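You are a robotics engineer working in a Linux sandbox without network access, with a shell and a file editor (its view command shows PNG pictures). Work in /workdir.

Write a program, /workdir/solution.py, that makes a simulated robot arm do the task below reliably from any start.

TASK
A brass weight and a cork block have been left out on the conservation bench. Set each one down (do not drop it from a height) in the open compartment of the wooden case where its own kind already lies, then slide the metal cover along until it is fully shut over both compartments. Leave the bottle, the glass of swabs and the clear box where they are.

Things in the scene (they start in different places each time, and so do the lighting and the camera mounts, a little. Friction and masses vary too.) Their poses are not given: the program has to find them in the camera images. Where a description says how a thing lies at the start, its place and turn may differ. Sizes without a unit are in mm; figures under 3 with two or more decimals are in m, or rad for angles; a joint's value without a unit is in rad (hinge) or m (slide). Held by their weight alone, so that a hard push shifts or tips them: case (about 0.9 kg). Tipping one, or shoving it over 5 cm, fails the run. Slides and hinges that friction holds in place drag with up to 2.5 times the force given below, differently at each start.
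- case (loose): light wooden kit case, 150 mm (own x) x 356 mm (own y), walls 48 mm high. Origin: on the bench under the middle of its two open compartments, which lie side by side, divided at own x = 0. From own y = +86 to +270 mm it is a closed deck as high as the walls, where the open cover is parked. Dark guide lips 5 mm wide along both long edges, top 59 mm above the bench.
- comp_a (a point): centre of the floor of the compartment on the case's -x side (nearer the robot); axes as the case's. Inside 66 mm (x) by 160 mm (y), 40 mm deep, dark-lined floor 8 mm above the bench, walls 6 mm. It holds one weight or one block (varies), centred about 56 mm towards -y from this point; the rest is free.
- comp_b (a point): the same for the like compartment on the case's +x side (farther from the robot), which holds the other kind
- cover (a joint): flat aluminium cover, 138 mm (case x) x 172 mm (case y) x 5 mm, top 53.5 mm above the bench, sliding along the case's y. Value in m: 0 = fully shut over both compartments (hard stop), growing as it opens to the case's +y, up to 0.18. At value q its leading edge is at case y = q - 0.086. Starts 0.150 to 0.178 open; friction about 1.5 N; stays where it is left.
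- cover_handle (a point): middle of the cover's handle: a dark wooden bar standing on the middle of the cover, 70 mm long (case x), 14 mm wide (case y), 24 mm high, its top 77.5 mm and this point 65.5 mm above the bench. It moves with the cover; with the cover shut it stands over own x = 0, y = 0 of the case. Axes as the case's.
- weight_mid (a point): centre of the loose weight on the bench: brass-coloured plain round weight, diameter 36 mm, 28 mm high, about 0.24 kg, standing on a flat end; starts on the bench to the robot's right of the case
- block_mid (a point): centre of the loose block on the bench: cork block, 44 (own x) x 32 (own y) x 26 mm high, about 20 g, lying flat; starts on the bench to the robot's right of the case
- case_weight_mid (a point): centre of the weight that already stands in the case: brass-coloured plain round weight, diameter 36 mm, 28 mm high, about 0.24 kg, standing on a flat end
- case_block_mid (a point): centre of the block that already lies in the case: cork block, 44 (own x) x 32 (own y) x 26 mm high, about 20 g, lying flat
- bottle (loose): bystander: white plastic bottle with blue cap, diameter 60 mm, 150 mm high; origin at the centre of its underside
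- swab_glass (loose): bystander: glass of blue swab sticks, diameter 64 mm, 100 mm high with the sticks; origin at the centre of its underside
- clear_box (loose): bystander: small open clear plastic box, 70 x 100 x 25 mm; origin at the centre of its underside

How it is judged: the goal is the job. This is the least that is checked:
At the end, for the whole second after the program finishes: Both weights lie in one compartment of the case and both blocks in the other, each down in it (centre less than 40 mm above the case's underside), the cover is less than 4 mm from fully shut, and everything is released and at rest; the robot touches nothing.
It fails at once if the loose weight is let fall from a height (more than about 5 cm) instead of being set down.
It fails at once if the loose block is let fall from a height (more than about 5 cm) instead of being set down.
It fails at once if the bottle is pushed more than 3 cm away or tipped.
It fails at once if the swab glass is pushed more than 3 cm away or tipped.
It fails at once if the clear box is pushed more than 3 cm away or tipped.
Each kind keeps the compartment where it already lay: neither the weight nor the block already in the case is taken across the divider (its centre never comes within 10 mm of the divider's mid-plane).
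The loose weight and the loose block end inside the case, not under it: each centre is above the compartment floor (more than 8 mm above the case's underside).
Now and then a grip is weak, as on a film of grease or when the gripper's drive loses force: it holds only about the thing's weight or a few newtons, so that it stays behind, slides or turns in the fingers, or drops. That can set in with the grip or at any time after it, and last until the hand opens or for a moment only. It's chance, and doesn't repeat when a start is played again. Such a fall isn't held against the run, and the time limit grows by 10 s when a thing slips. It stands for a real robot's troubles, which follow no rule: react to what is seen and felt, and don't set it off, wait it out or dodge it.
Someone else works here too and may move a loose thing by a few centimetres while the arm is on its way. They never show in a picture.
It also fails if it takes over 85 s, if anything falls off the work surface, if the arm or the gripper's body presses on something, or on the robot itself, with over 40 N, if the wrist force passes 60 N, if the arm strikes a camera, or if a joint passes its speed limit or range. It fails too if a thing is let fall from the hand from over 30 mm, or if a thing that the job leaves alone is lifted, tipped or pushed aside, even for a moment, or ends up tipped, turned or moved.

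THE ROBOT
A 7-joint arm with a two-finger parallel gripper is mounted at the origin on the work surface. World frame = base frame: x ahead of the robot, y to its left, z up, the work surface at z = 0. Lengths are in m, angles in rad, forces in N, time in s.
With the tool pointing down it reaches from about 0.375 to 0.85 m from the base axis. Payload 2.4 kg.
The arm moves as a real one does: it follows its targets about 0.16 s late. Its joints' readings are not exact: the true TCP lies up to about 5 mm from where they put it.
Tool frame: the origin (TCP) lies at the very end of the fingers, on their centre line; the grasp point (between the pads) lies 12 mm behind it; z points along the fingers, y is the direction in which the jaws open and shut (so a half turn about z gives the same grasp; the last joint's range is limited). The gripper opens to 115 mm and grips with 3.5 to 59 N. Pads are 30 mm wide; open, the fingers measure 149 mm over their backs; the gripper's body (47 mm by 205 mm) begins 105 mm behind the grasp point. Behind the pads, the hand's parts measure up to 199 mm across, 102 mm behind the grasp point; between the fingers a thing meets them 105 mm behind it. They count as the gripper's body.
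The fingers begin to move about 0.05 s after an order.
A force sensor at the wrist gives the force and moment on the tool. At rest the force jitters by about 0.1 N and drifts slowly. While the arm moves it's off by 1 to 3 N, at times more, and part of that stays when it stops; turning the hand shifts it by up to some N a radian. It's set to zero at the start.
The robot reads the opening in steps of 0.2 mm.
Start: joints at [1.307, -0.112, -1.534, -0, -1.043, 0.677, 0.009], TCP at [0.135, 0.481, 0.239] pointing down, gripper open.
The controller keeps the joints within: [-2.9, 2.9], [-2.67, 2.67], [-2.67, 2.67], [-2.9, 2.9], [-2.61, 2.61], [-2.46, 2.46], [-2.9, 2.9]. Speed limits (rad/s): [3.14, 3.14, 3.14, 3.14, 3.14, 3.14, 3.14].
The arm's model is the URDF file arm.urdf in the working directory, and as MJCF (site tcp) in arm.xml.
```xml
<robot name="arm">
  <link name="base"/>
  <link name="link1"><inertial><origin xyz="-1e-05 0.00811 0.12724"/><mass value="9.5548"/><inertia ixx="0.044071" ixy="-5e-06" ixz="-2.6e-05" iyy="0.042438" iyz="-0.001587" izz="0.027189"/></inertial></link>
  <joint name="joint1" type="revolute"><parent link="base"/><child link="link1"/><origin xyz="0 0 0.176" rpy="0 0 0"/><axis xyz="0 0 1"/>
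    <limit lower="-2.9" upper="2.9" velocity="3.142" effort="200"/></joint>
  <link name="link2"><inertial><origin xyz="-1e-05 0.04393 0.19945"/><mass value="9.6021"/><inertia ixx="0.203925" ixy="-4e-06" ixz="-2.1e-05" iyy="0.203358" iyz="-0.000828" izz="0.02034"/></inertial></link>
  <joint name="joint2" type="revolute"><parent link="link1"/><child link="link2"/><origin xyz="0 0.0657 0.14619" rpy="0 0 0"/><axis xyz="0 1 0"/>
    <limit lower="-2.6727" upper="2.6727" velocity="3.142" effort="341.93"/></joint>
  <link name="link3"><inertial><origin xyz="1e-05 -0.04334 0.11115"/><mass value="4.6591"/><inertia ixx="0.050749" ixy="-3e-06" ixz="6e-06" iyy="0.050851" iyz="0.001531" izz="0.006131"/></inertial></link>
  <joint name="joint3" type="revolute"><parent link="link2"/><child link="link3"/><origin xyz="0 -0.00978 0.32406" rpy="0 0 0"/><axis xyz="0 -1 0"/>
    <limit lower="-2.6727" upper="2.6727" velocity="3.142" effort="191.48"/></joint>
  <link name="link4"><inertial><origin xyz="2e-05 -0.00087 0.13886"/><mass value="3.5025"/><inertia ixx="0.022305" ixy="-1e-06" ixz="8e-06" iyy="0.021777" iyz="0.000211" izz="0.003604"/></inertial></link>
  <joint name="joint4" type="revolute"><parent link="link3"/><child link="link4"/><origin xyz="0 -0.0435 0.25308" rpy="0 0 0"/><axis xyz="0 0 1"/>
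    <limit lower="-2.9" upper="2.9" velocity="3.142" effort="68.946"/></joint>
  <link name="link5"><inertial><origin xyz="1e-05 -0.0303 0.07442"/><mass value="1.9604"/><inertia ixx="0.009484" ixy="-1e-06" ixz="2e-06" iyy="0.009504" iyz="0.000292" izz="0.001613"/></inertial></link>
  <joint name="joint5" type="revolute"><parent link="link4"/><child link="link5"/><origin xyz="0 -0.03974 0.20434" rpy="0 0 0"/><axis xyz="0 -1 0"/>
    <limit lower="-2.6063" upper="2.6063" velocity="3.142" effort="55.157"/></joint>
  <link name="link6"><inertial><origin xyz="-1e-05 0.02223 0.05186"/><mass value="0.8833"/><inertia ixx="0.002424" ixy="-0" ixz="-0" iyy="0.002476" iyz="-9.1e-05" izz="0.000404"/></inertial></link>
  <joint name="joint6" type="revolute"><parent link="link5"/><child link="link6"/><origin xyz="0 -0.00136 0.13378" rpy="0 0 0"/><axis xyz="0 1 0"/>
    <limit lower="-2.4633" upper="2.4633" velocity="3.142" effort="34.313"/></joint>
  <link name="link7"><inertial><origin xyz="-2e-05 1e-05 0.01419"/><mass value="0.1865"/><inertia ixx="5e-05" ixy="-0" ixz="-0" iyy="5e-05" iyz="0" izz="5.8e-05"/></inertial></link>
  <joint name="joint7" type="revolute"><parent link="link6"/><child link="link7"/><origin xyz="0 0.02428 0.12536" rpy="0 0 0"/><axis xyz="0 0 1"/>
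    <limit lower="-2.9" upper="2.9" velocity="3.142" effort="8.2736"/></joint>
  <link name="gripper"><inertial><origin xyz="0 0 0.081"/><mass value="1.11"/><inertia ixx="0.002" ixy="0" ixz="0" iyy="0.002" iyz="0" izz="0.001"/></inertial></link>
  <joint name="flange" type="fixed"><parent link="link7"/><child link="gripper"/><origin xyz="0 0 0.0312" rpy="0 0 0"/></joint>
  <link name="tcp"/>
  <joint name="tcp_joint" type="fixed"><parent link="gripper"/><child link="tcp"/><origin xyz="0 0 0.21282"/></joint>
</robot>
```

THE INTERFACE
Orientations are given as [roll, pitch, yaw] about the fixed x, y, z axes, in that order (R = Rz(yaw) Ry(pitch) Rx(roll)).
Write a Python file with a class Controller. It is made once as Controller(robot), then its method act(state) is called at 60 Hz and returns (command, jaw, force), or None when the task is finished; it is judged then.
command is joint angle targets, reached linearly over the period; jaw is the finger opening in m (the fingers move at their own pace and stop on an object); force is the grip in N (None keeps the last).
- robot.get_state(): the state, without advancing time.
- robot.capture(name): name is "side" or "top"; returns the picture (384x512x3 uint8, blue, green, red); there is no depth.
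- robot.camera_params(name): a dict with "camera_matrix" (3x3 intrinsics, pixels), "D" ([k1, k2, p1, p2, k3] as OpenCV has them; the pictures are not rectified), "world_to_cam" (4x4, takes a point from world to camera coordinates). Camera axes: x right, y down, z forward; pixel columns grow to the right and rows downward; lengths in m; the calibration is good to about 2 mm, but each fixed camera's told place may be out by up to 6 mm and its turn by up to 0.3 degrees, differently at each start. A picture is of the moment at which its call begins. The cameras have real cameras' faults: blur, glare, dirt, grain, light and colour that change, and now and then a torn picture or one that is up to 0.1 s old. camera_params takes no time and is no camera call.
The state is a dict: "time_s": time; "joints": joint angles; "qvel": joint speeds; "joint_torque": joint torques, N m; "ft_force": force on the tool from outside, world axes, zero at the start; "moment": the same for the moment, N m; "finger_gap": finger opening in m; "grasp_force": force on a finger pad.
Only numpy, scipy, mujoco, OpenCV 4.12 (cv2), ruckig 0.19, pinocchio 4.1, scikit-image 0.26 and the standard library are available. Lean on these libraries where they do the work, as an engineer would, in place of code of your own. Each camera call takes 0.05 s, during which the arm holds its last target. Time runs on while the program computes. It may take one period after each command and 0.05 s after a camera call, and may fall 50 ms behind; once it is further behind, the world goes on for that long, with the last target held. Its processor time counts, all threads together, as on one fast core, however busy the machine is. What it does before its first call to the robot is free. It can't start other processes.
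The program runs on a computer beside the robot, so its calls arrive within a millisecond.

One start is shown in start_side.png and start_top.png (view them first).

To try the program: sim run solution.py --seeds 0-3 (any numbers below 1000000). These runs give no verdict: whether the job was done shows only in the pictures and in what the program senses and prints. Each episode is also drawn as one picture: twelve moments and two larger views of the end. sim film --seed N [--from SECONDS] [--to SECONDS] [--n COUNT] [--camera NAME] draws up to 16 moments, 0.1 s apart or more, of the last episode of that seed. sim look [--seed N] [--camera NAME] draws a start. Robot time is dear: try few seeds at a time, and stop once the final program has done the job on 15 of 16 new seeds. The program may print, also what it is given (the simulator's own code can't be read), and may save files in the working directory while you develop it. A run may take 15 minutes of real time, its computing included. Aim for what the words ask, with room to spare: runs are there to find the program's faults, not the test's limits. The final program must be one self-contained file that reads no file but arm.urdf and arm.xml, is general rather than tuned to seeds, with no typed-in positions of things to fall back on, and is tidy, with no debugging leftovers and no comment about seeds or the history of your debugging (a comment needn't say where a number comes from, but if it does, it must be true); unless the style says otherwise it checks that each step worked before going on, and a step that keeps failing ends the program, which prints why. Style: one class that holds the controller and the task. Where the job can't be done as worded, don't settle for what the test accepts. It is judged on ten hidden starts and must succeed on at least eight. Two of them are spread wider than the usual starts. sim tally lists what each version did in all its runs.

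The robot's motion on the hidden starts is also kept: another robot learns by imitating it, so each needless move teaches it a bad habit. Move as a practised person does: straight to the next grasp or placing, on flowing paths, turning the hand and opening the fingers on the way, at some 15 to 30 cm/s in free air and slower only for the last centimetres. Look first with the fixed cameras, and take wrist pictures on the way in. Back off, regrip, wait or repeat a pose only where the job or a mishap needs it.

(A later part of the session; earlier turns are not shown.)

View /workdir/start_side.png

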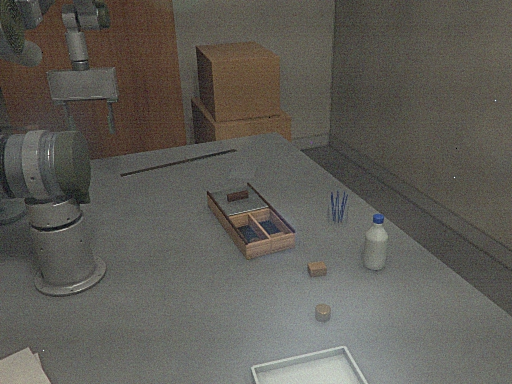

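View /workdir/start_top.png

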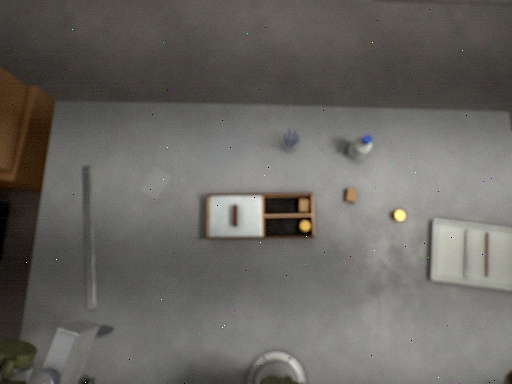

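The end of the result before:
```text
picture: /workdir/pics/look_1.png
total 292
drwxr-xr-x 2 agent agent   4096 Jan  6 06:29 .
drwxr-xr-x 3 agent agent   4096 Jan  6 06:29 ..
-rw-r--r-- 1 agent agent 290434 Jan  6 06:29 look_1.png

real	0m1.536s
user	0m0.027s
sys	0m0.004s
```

```bash
cd /workdir; mkdir -p data; cat > grab.py <<'E'
import numpy as np, pickle, time, os
class Controller:
    def __init__(s, robot):
        s.r=robot
    def act(s, st):
        d={'st':st,'cam':{n:s.r.camera_params(n) for n in('top','side')},'top':[],'side':[]}
        for i in range(5):
            for n in('top','side'): d[n].append(s.r.capture(n))
        k=len(os.listdir('/workdir/data'))
        pickle.dump(d,open('/workdir/data/g%d.pkl'%time.time_ns(),'wb'))
        print(st, d['cam'], s.r.get_state()['time_s'])
        return None
E
time sim run grab.py --seeds 0-0; ls data pics
```

View /workdir/pics/look_1.png

```text
seed 0: ran (1.8 s)
  peaks (forces smoothed over 0.04 s; joint_speed as a share of its limit): {'wrist_N': 1.19, 'joint_speed': 0.01}
  printed:
    {'time_s': 0.0, 'joints': array([ 1.30677866e+00, -1.06645963e-01, -1.54425958e+00,  1.34982588e-03,
           -1.04535966e+00,  6.76736303e-01,  8.81026068e-03]), 'qvel': array([-0.00415136,  0.01939729, -0.02671853,  0.00260432, -0.01124141,
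            0.0067078 ,  0.00062684]), 'joint_torque': array([ 1.89953258e-03, -3.39660407e+01,  3.90728366e+01, -1.69640035e+00,
            2.74145472e+00,  1.04023097e-01,  3.98280797e-03]), 'ft_force': array([0., 0., 0.]), 'moment': array([-0.00420156, -0.00271773, -0.00631982]), 'grasp_force': 0.0, 'finger_gap': 0.11529} {'top': {'camera_matrix': array([[345.12      ,   0.        , 263.21733333],
           [  0.        , 344.74666667, 191.98      ],
           [  0.        ,   0.        ,   1.        ]]), 'D': array([-5.457e-02,  6.415e-02,  2.800e-04, -1.000e-05, -2.073e-02]), 'world_to_cam': array([[-0.00730363, -0.99997178,  0.00175863,  0.03594462],
           [-0.98506455,  0.00689218, -0.17204748,  0.59935665],
           [ 0.1720305 , -0.00298893, -0.98508709,  1.10678446],
           [ 0.        ,  0.        ,  0.        ,  1.        ]])}, 'side': {'camera_matrix': array([[486.72      ,   0.        , 260.40666667],
           [  0.        , 486.72      , 207.5       ],
           [  0.        ,   0.        ,   1.        ]]), 'D': array([-0.0055,  0.    ,  0.    ,  0.    ,  0.    ]), 'world_to_cam': array([[ 0.93375133, -0.35782746,  0.00824426, -0.54771349],
           [-0.15138732, -0.41570776, -0.89681042,  0.16511407],
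           [ 0.3243306 ,  0.83614985, -0.44233822,  1.28475889],
           [ 0.        ,  0.        ,  0.        ,  1.        ]])}} 0.5
1 run
data:
g1799216983188783662.pkl

pics:
look_1.png

real	0m3.648s
user	0m0.018s
sys	0m0.008s
```

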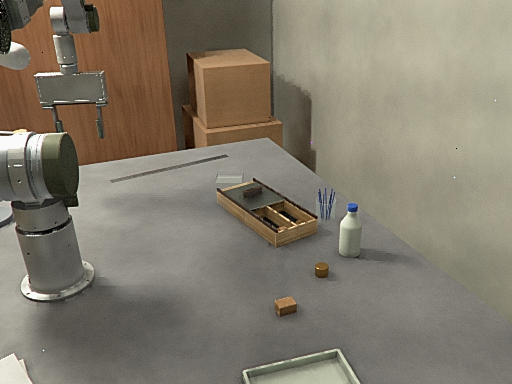

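```bash
cd /workdir; sed -i '/print(st/d' grab.py; mv data/g*.pkl data/s0.pkl; for i in $(seq 1 23); do sim run grab.py --seeds $i-$i >/dev/null; mv data/g*.pkl data/s$i.pkl; done; ls data pics
cat > mont.py <<'E'
import pickle,cv2,numpy as np
for cam in('top','side'):
  for b in range(2):
    ims=[]
    for i in range(12*b,12*b+12):
        d=pickle.load(open(f'data/s{i}.pkl','rb')); im=d[cam][0].copy(); cv2.putText(im,str(i),(5,25),0,.8,(0,255,0),2); ims.append(im)
    cv2.imwrite(f'pics/m_{cam}{b}.png',np.vstack([np.hstack(ims[r*4:r*4+4]) for r in range(3)]))
E
python3 mont.py
```

View /workdir/pics/m_top0.png

View /workdir/pics/m_side0.png

View /workdir/pics/m_top1.png

View /workdir/pics/m_side1.png

```text
data:
s0.pkl
s1.pkl
s10.pkl
s11.pkl
s12.pkl
s13.pkl
s14.pkl
s15.pkl
s16.pkl
s17.pkl
s18.pkl
s19.pkl
s2.pkl
s20.pkl
s21.pkl
s22.pkl
s23.pkl
s3.pkl
s4.pkl
s5.pkl
s6.pkl
s7.pkl
s8.pkl
s9.pkl

pics:
look_1.png
```

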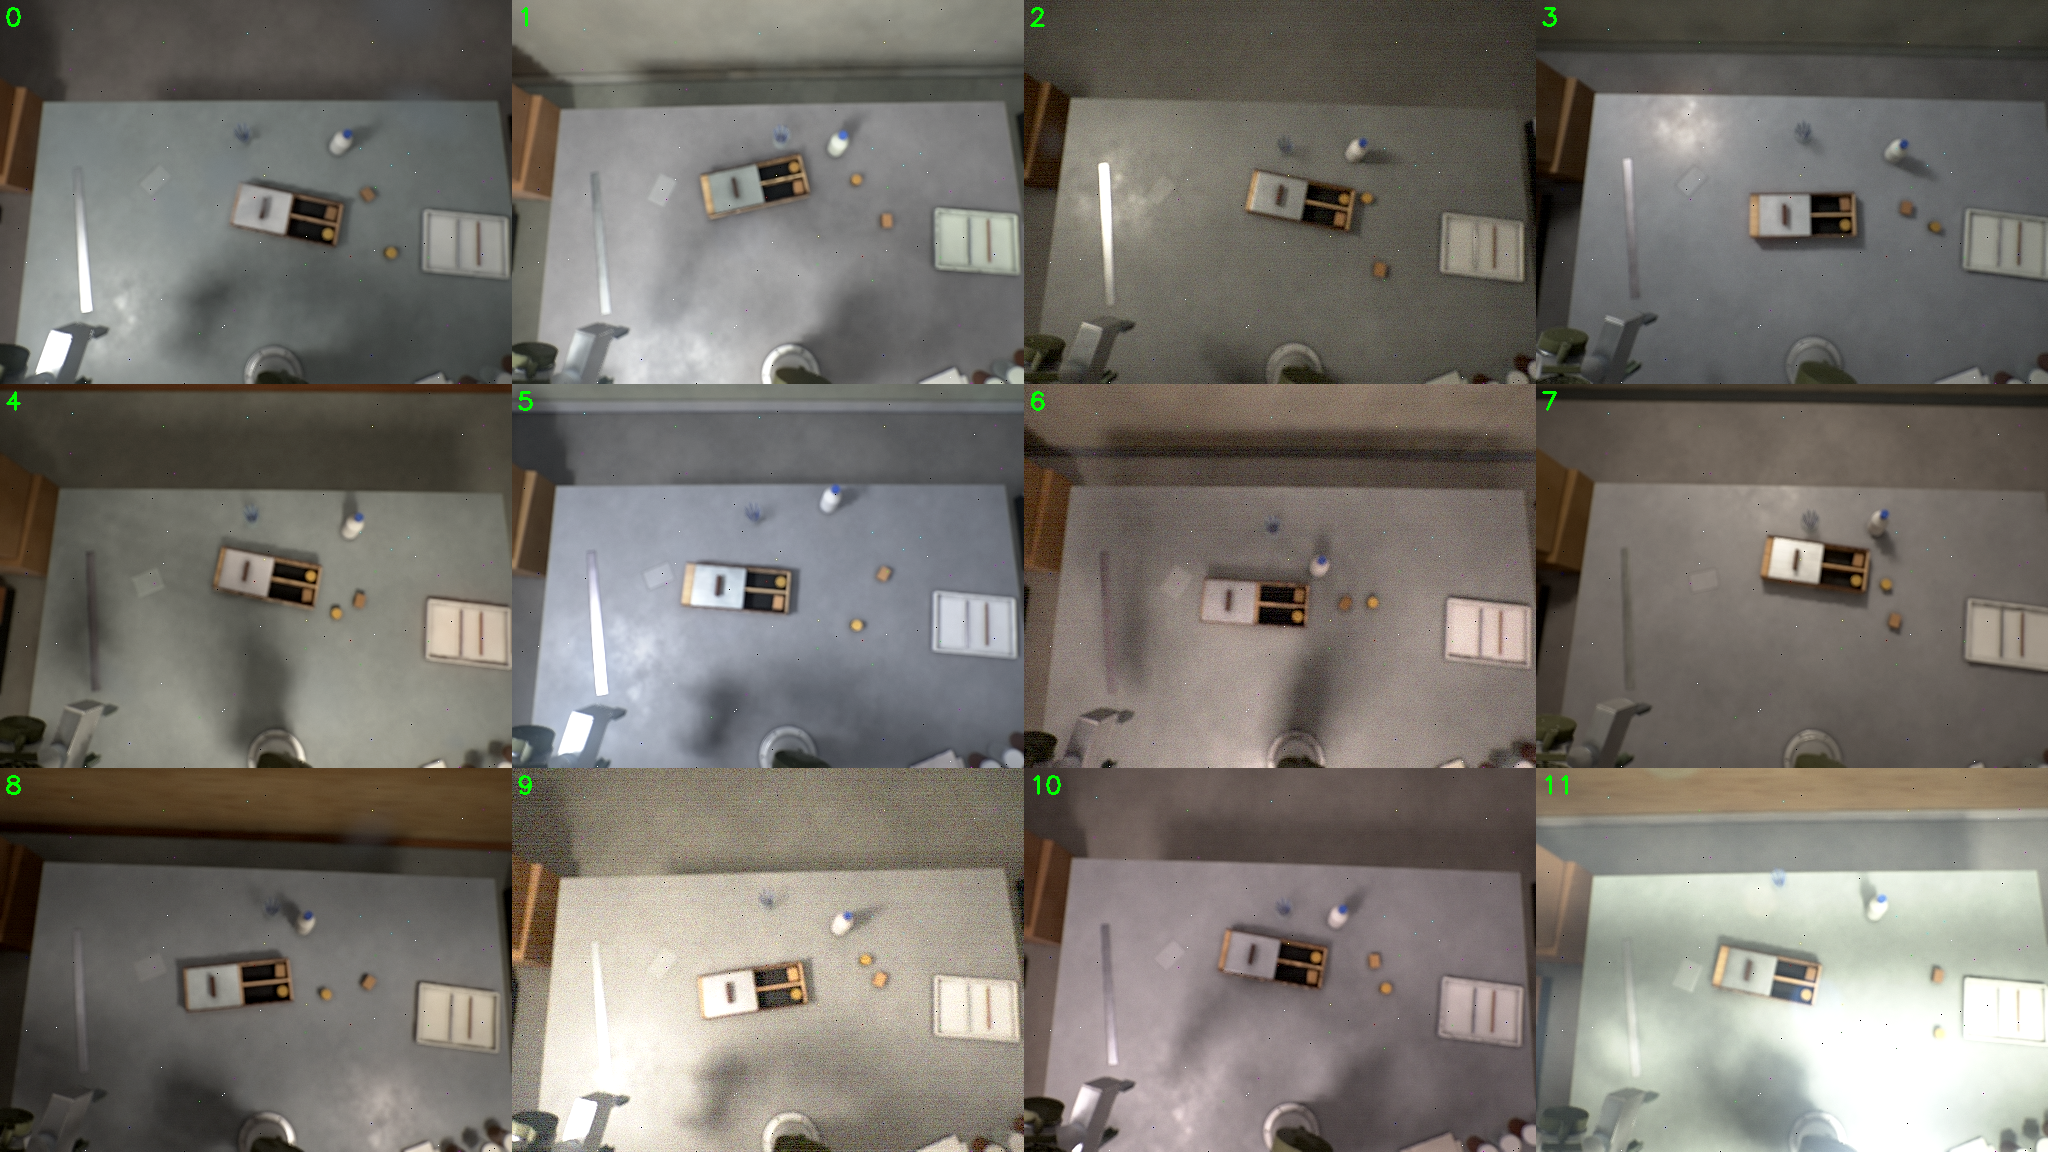

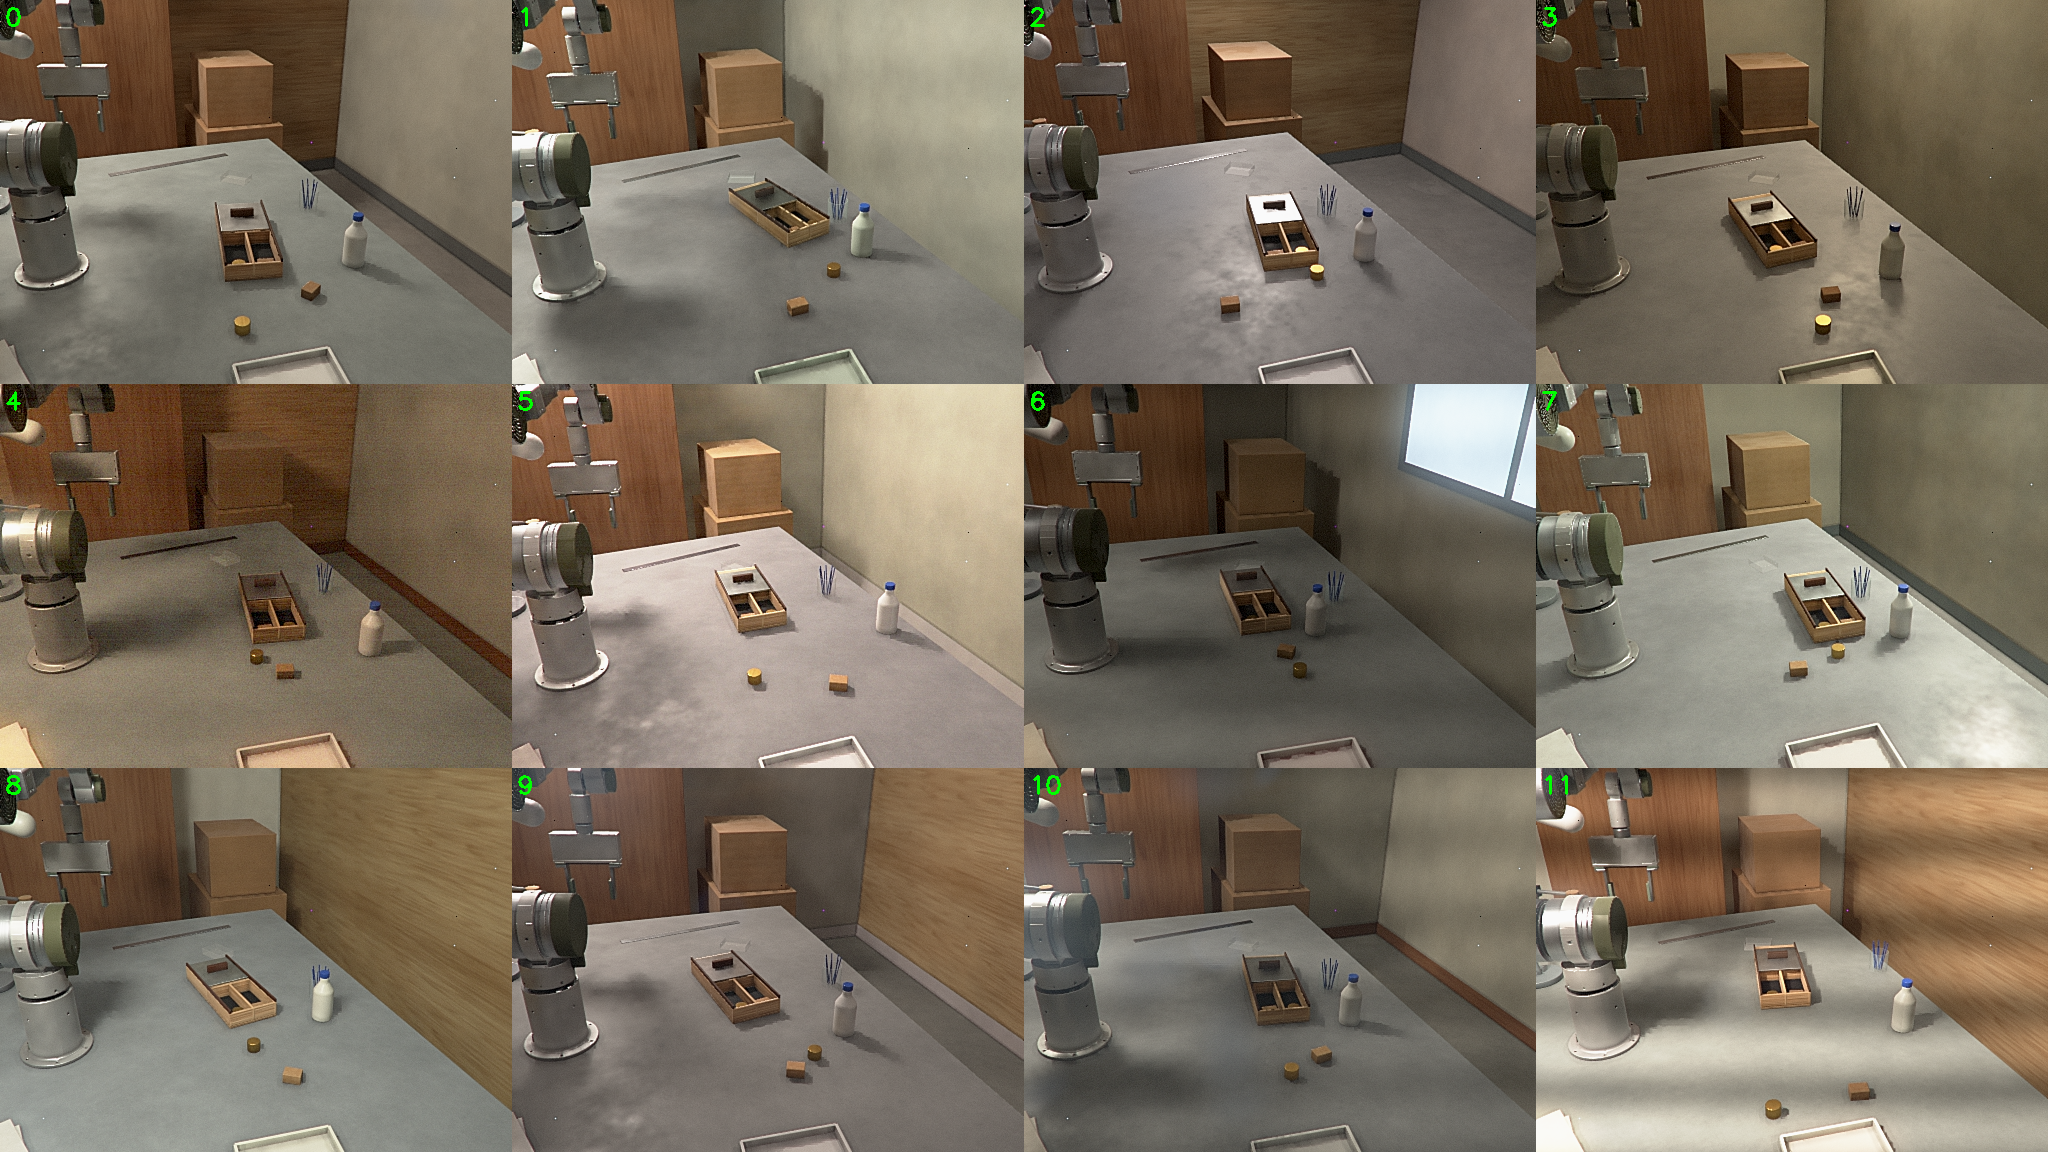

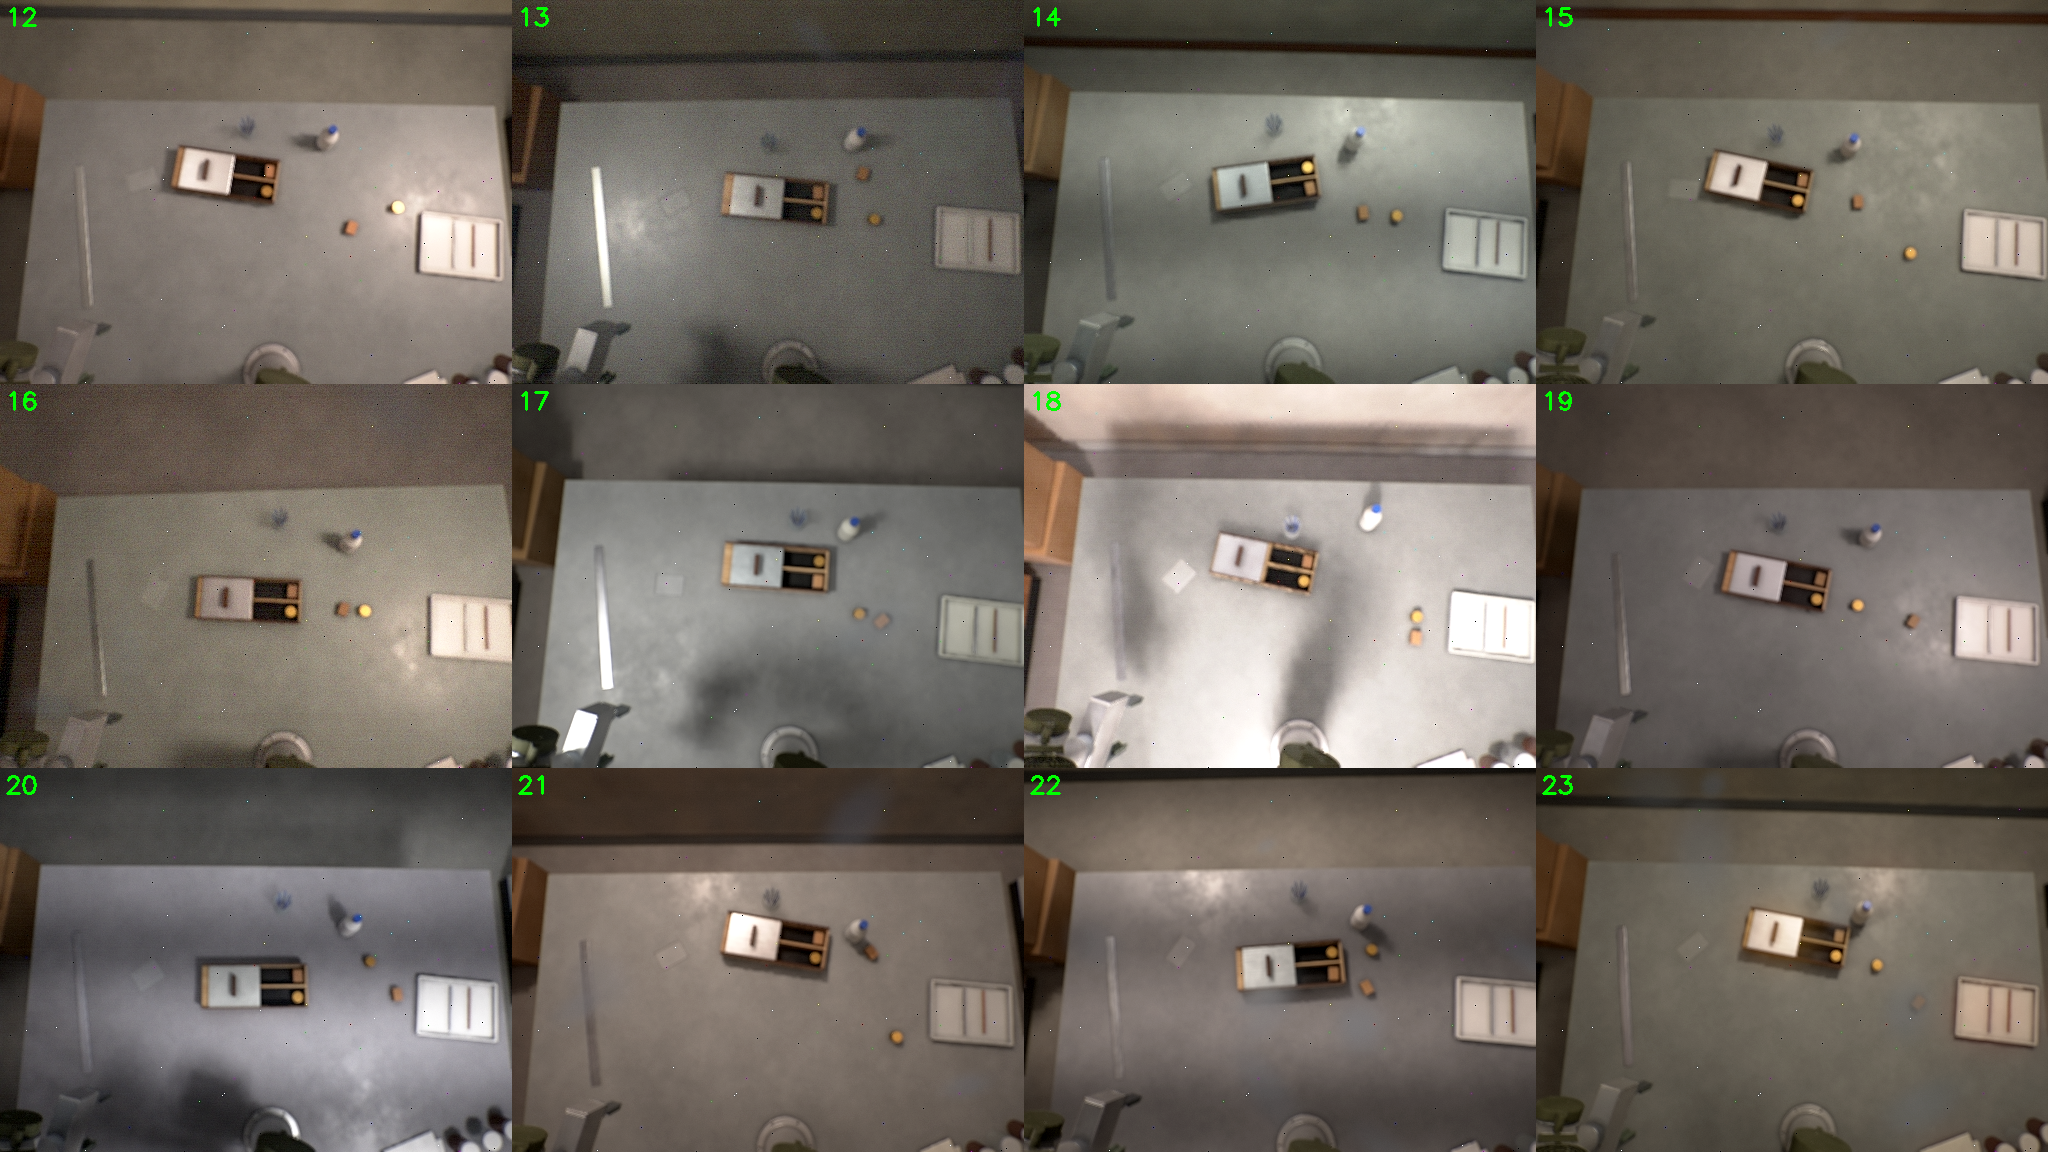

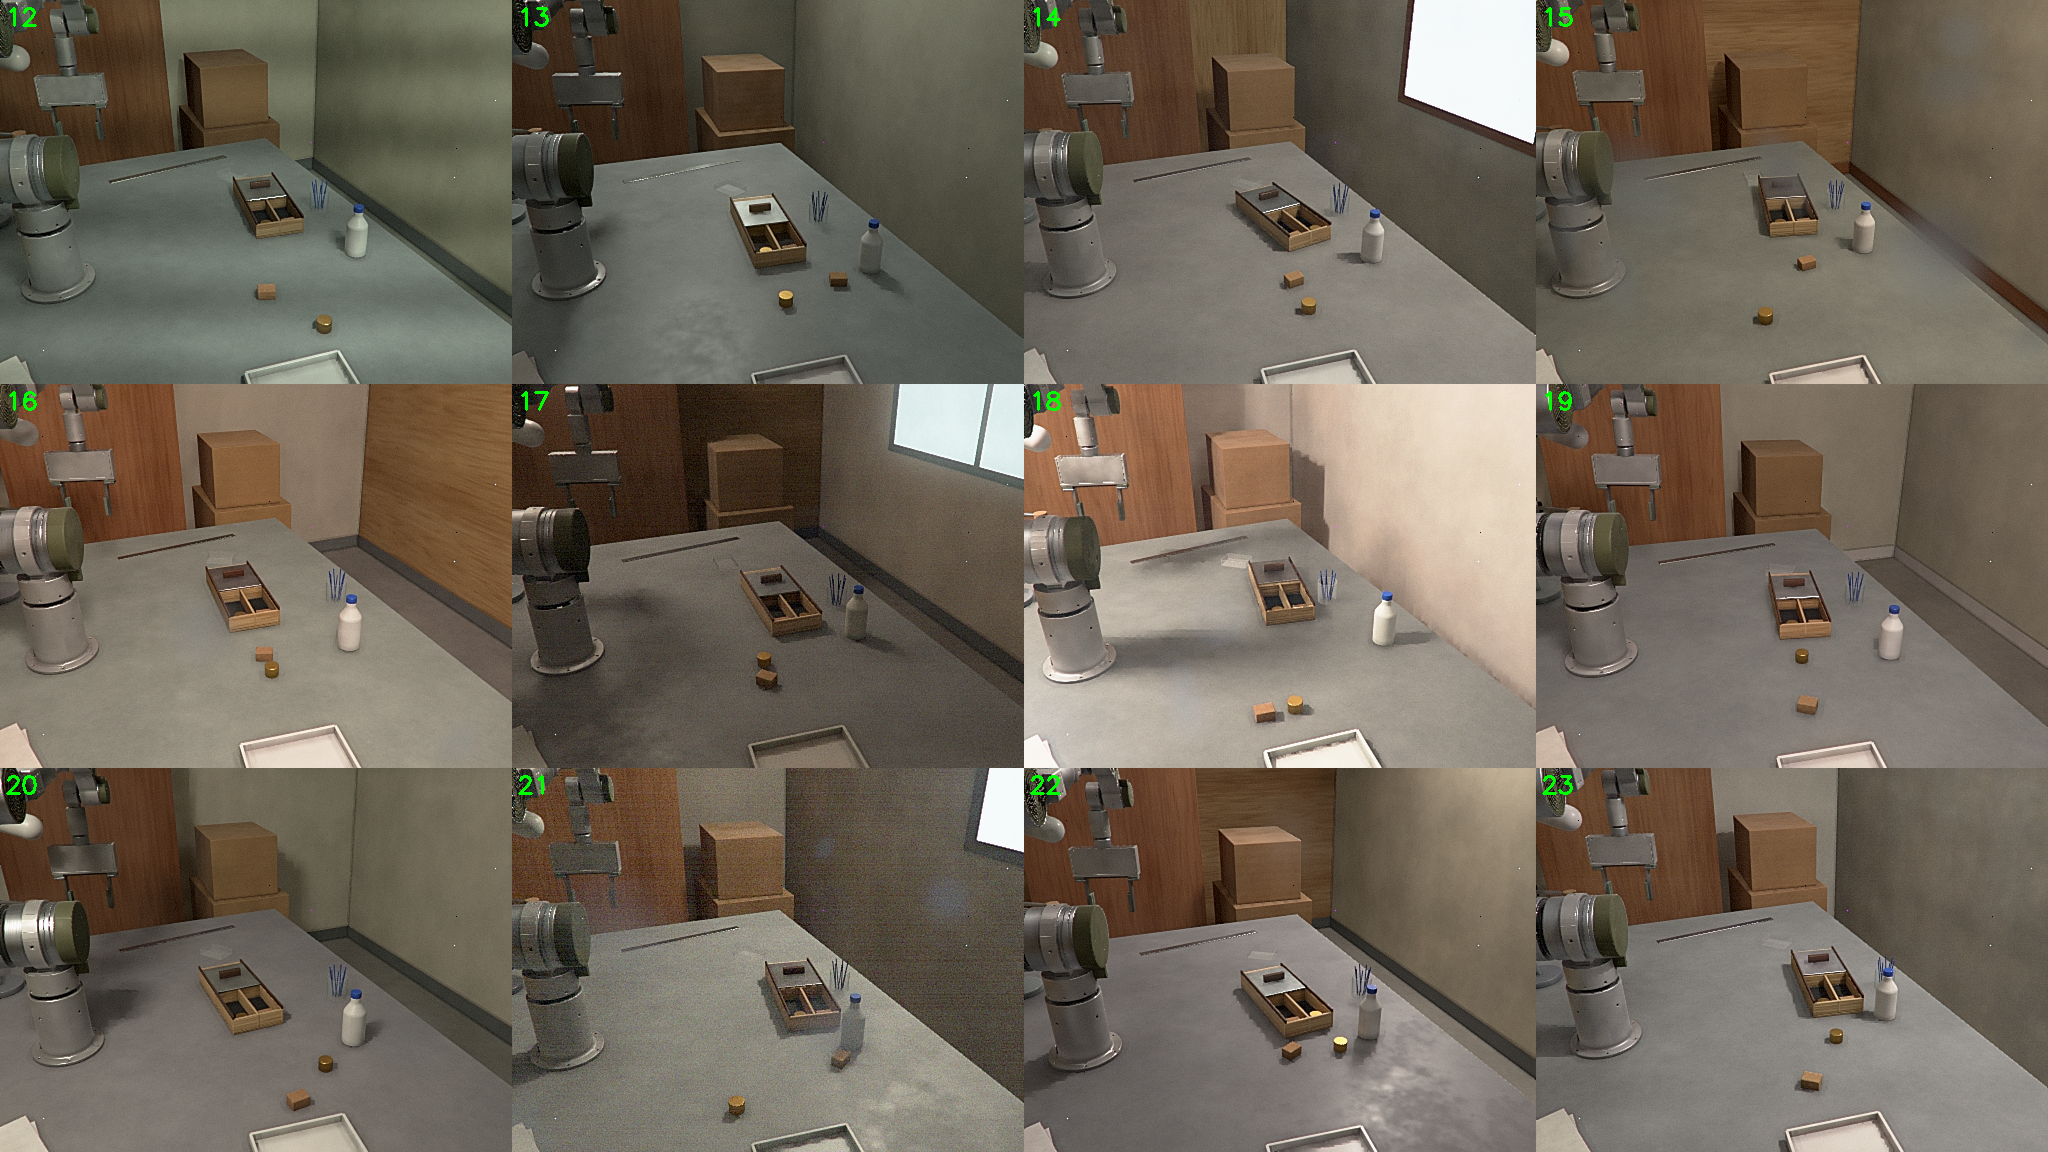

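```bash
cd /workdir; cat > mont2.py <<'E'
import pickle,cv2,numpy as np
rows=[]
for i in (2,11,21,23):
    d=pickle.load(open(f'data/s{i}.pkl','rb'))
    t=np.mean(d['top'],0).astype(np.uint8)[110:290,170:430]; s=np.mean(d['side'],0).astype(np.uint8)[170:350,190:410]
    rows.append(cv2.resize(np.hstack([t,s]),None,fx=4,fy=4,interpolation=cv2.INTER_CUBIC))
cv2.imwrite('pics/z0.png',np.vstack(rows[:2]));cv2.imwrite('pics/z1.png',np.vstack(rows[2:]))
for i in range(24):
    d=pickle.load(open(f'data/s{i}.pkl','rb'))
    print(i,[np.round(np.linalg.inv(d['cam'][n]['world_to_cam'])[:3,3],3) for n in('top','side')],[np.round([np.abs(d[n][k].astype(float)-np.median(d[n],0)).mean() for k in range(5)],1) for n in('top','side')])
E
python3 mont2.py
```

View /workdir/pics/z0.png

View /workdir/pics/z1.png

```text
0 [array([0.4  , 0.035, 1.193]), array([ 0.12 , -1.202,  0.721])] [array([3.5, 0.6, 0.6, 0.6, 0.6]), array([1.8, 1.8, 1.7, 1.8, 1.7])]
1 [array([0.383, 0.046, 1.214]), array([ 0.119, -1.187,  0.735])] [array([0.7, 0.7, 0.7, 0.7, 3.7]), array([2.7, 2.7, 2.4, 2.7, 2.7])]
2 [array([0.394, 0.063, 1.22 ]), array([ 0.116, -1.183,  0.757])] [array([4.5, 4.5, 4.4, 4.4, 4.6]), array([1.8, 1.8, 1.8, 1.8, 1.7])]
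3 [array([0.407, 0.046, 1.221]), array([ 0.099, -1.178,  0.722])] [array([1.2, 1.6, 2.1, 1.3, 1.2]), array([2. , 2. , 1.9, 2. , 1.9])]
4 [array([0.384, 0.033, 1.218]), array([ 0.135, -1.214,  0.75 ])] [array([3.2, 3.2, 3.1, 3.4, 4.1]), array([4.5, 4.4, 4.4, 4.5, 4.4])]
5 [array([0.393, 0.058, 1.205]), array([ 0.102, -1.191,  0.741])] [array([0.6, 0.6, 0.6, 1.8, 0.6]), array([2.2, 2.2, 2.1, 2.2, 2.1])]
6 [array([0.42 , 0.032, 1.208]), array([ 0.12 , -1.201,  0.734])] [array([5.7, 6.3, 5.5, 5.8, 6.1]), array([4. , 4. , 3.4, 3.8, 4.2])]
7 [array([0.38 , 0.036, 1.198]), array([ 0.101, -1.206,  0.741])] [array([1.1, 0.9, 0.8, 2.7, 2.6]), array([2.6, 2.6, 2.3, 2.5, 2.5])]
8 [array([0.415, 0.054, 1.21 ]), array([ 0.134, -1.2  ,  0.759])] [array([4.7, 3.8, 4. , 4.3, 4.9]), array([1.8, 1.8, 1.8, 1.7, 1.7])]
9 [array([0.393, 0.045, 1.219]), array([ 0.133, -1.185,  0.744])] [array([8., 8., 9., 8., 8.]), array([1.9, 1.9, 1.8, 1.9, 1.8])]
10 [array([0.42 , 0.036, 1.225]), array([ 0.137, -1.183,  0.76 ])] [array([1.6, 2.1, 1.6, 1.6, 2.2]), array([5.4, 5.1, 4.5, 5. , 5.6])]
11 [array([0.39 , 0.038, 1.225]), array([ 0.126, -1.204,  0.763])] [array([18.6, 16.2, 11.8, 15.7, 15.8]), array([17.2, 15.8, 13.4, 16.1, 17.5])]
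12 [array([0.402, 0.052, 1.208]), array([ 0.103, -1.183,  0.753])] [array([3.2, 1.2, 4.3, 3.6, 1.1]), array([7.1, 6.1, 5.7, 6.2, 6.8])]
13 [array([0.417, 0.043, 1.221]), array([ 0.106, -1.195,  0.751])] [array([4.1, 4.3, 4.3, 4.2, 4.8]), array([1.9, 1.9, 1.9, 1.9, 1.9])]
14 [array([0.414, 0.045, 1.212]), array([ 0.111, -1.205,  0.739])] [array([10.5, 10.4,  9.4,  9.3, 11.5]), array([2., 2., 2., 2., 2.])]
15 [array([0.39, 0.05, 1.22]), array([ 0.115, -1.19 ,  0.751])] [array([1. , 1.1, 3.7, 2.4, 1. ]), array([2.2, 2.2, 2.1, 2.2, 2.2])]
16 [array([0.394, 0.023, 1.217]), array([ 0.137, -1.213,  0.727])] [array([4.1, 4.2, 4.1, 4.2, 4.1]), array([1.9, 1.9, 1.9, 1.9, 1.9])]
17 [array([0.421, 0.057, 1.205]), array([ 0.115, -1.21 ,  0.724])] [array([4.2, 2.6, 2.6, 2.9, 3.2]), array([3.6, 3.6, 3.5, 3.6, 3.6])]
18 [array([0.403, 0.028, 1.218]), array([ 0.108, -1.192,  0.755])] [array([5.2, 1.2, 1.2, 3.9, 1.4]), array([2. , 1.9, 1.9, 1.9, 1.9])]
19 [array([0.416, 0.038, 1.213]), array([ 0.118, -1.202,  0.746])] [array([0.6, 0.6, 0.6, 0.6, 0.6]), array([1.7, 1.8, 1.7, 1.7, 1.7])]
20 [array([0.415, 0.063, 1.221]), array([ 0.108, -1.211,  0.731])] [array([18.8, 16.5, 13.5, 17.4, 17.1]), array([1.8, 1.7, 1.7, 1.8, 1.8])]
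21 [array([0.415, 0.062, 1.204]), array([ 0.112, -1.188,  0.739])] [array([1. , 0.9, 0.9, 1. , 1. ]), array([5.2, 5.2, 5.2, 5.2, 5.2])]
22 [array([0.387, 0.033, 1.192]), array([ 0.117, -1.201,  0.742])] [array([11.7, 10.9,  8.8, 12.4, 13. ]), array([1.8, 1.9, 1.8, 1.9, 1.8])]
23 [array([0.406, 0.049, 1.227]), array([ 0.104, -1.205,  0.751])] [array([0.6, 0.6, 0.6, 6.2, 1.7]), array([2.3, 2.3, 2.3, 2.3, 2.3])]
```

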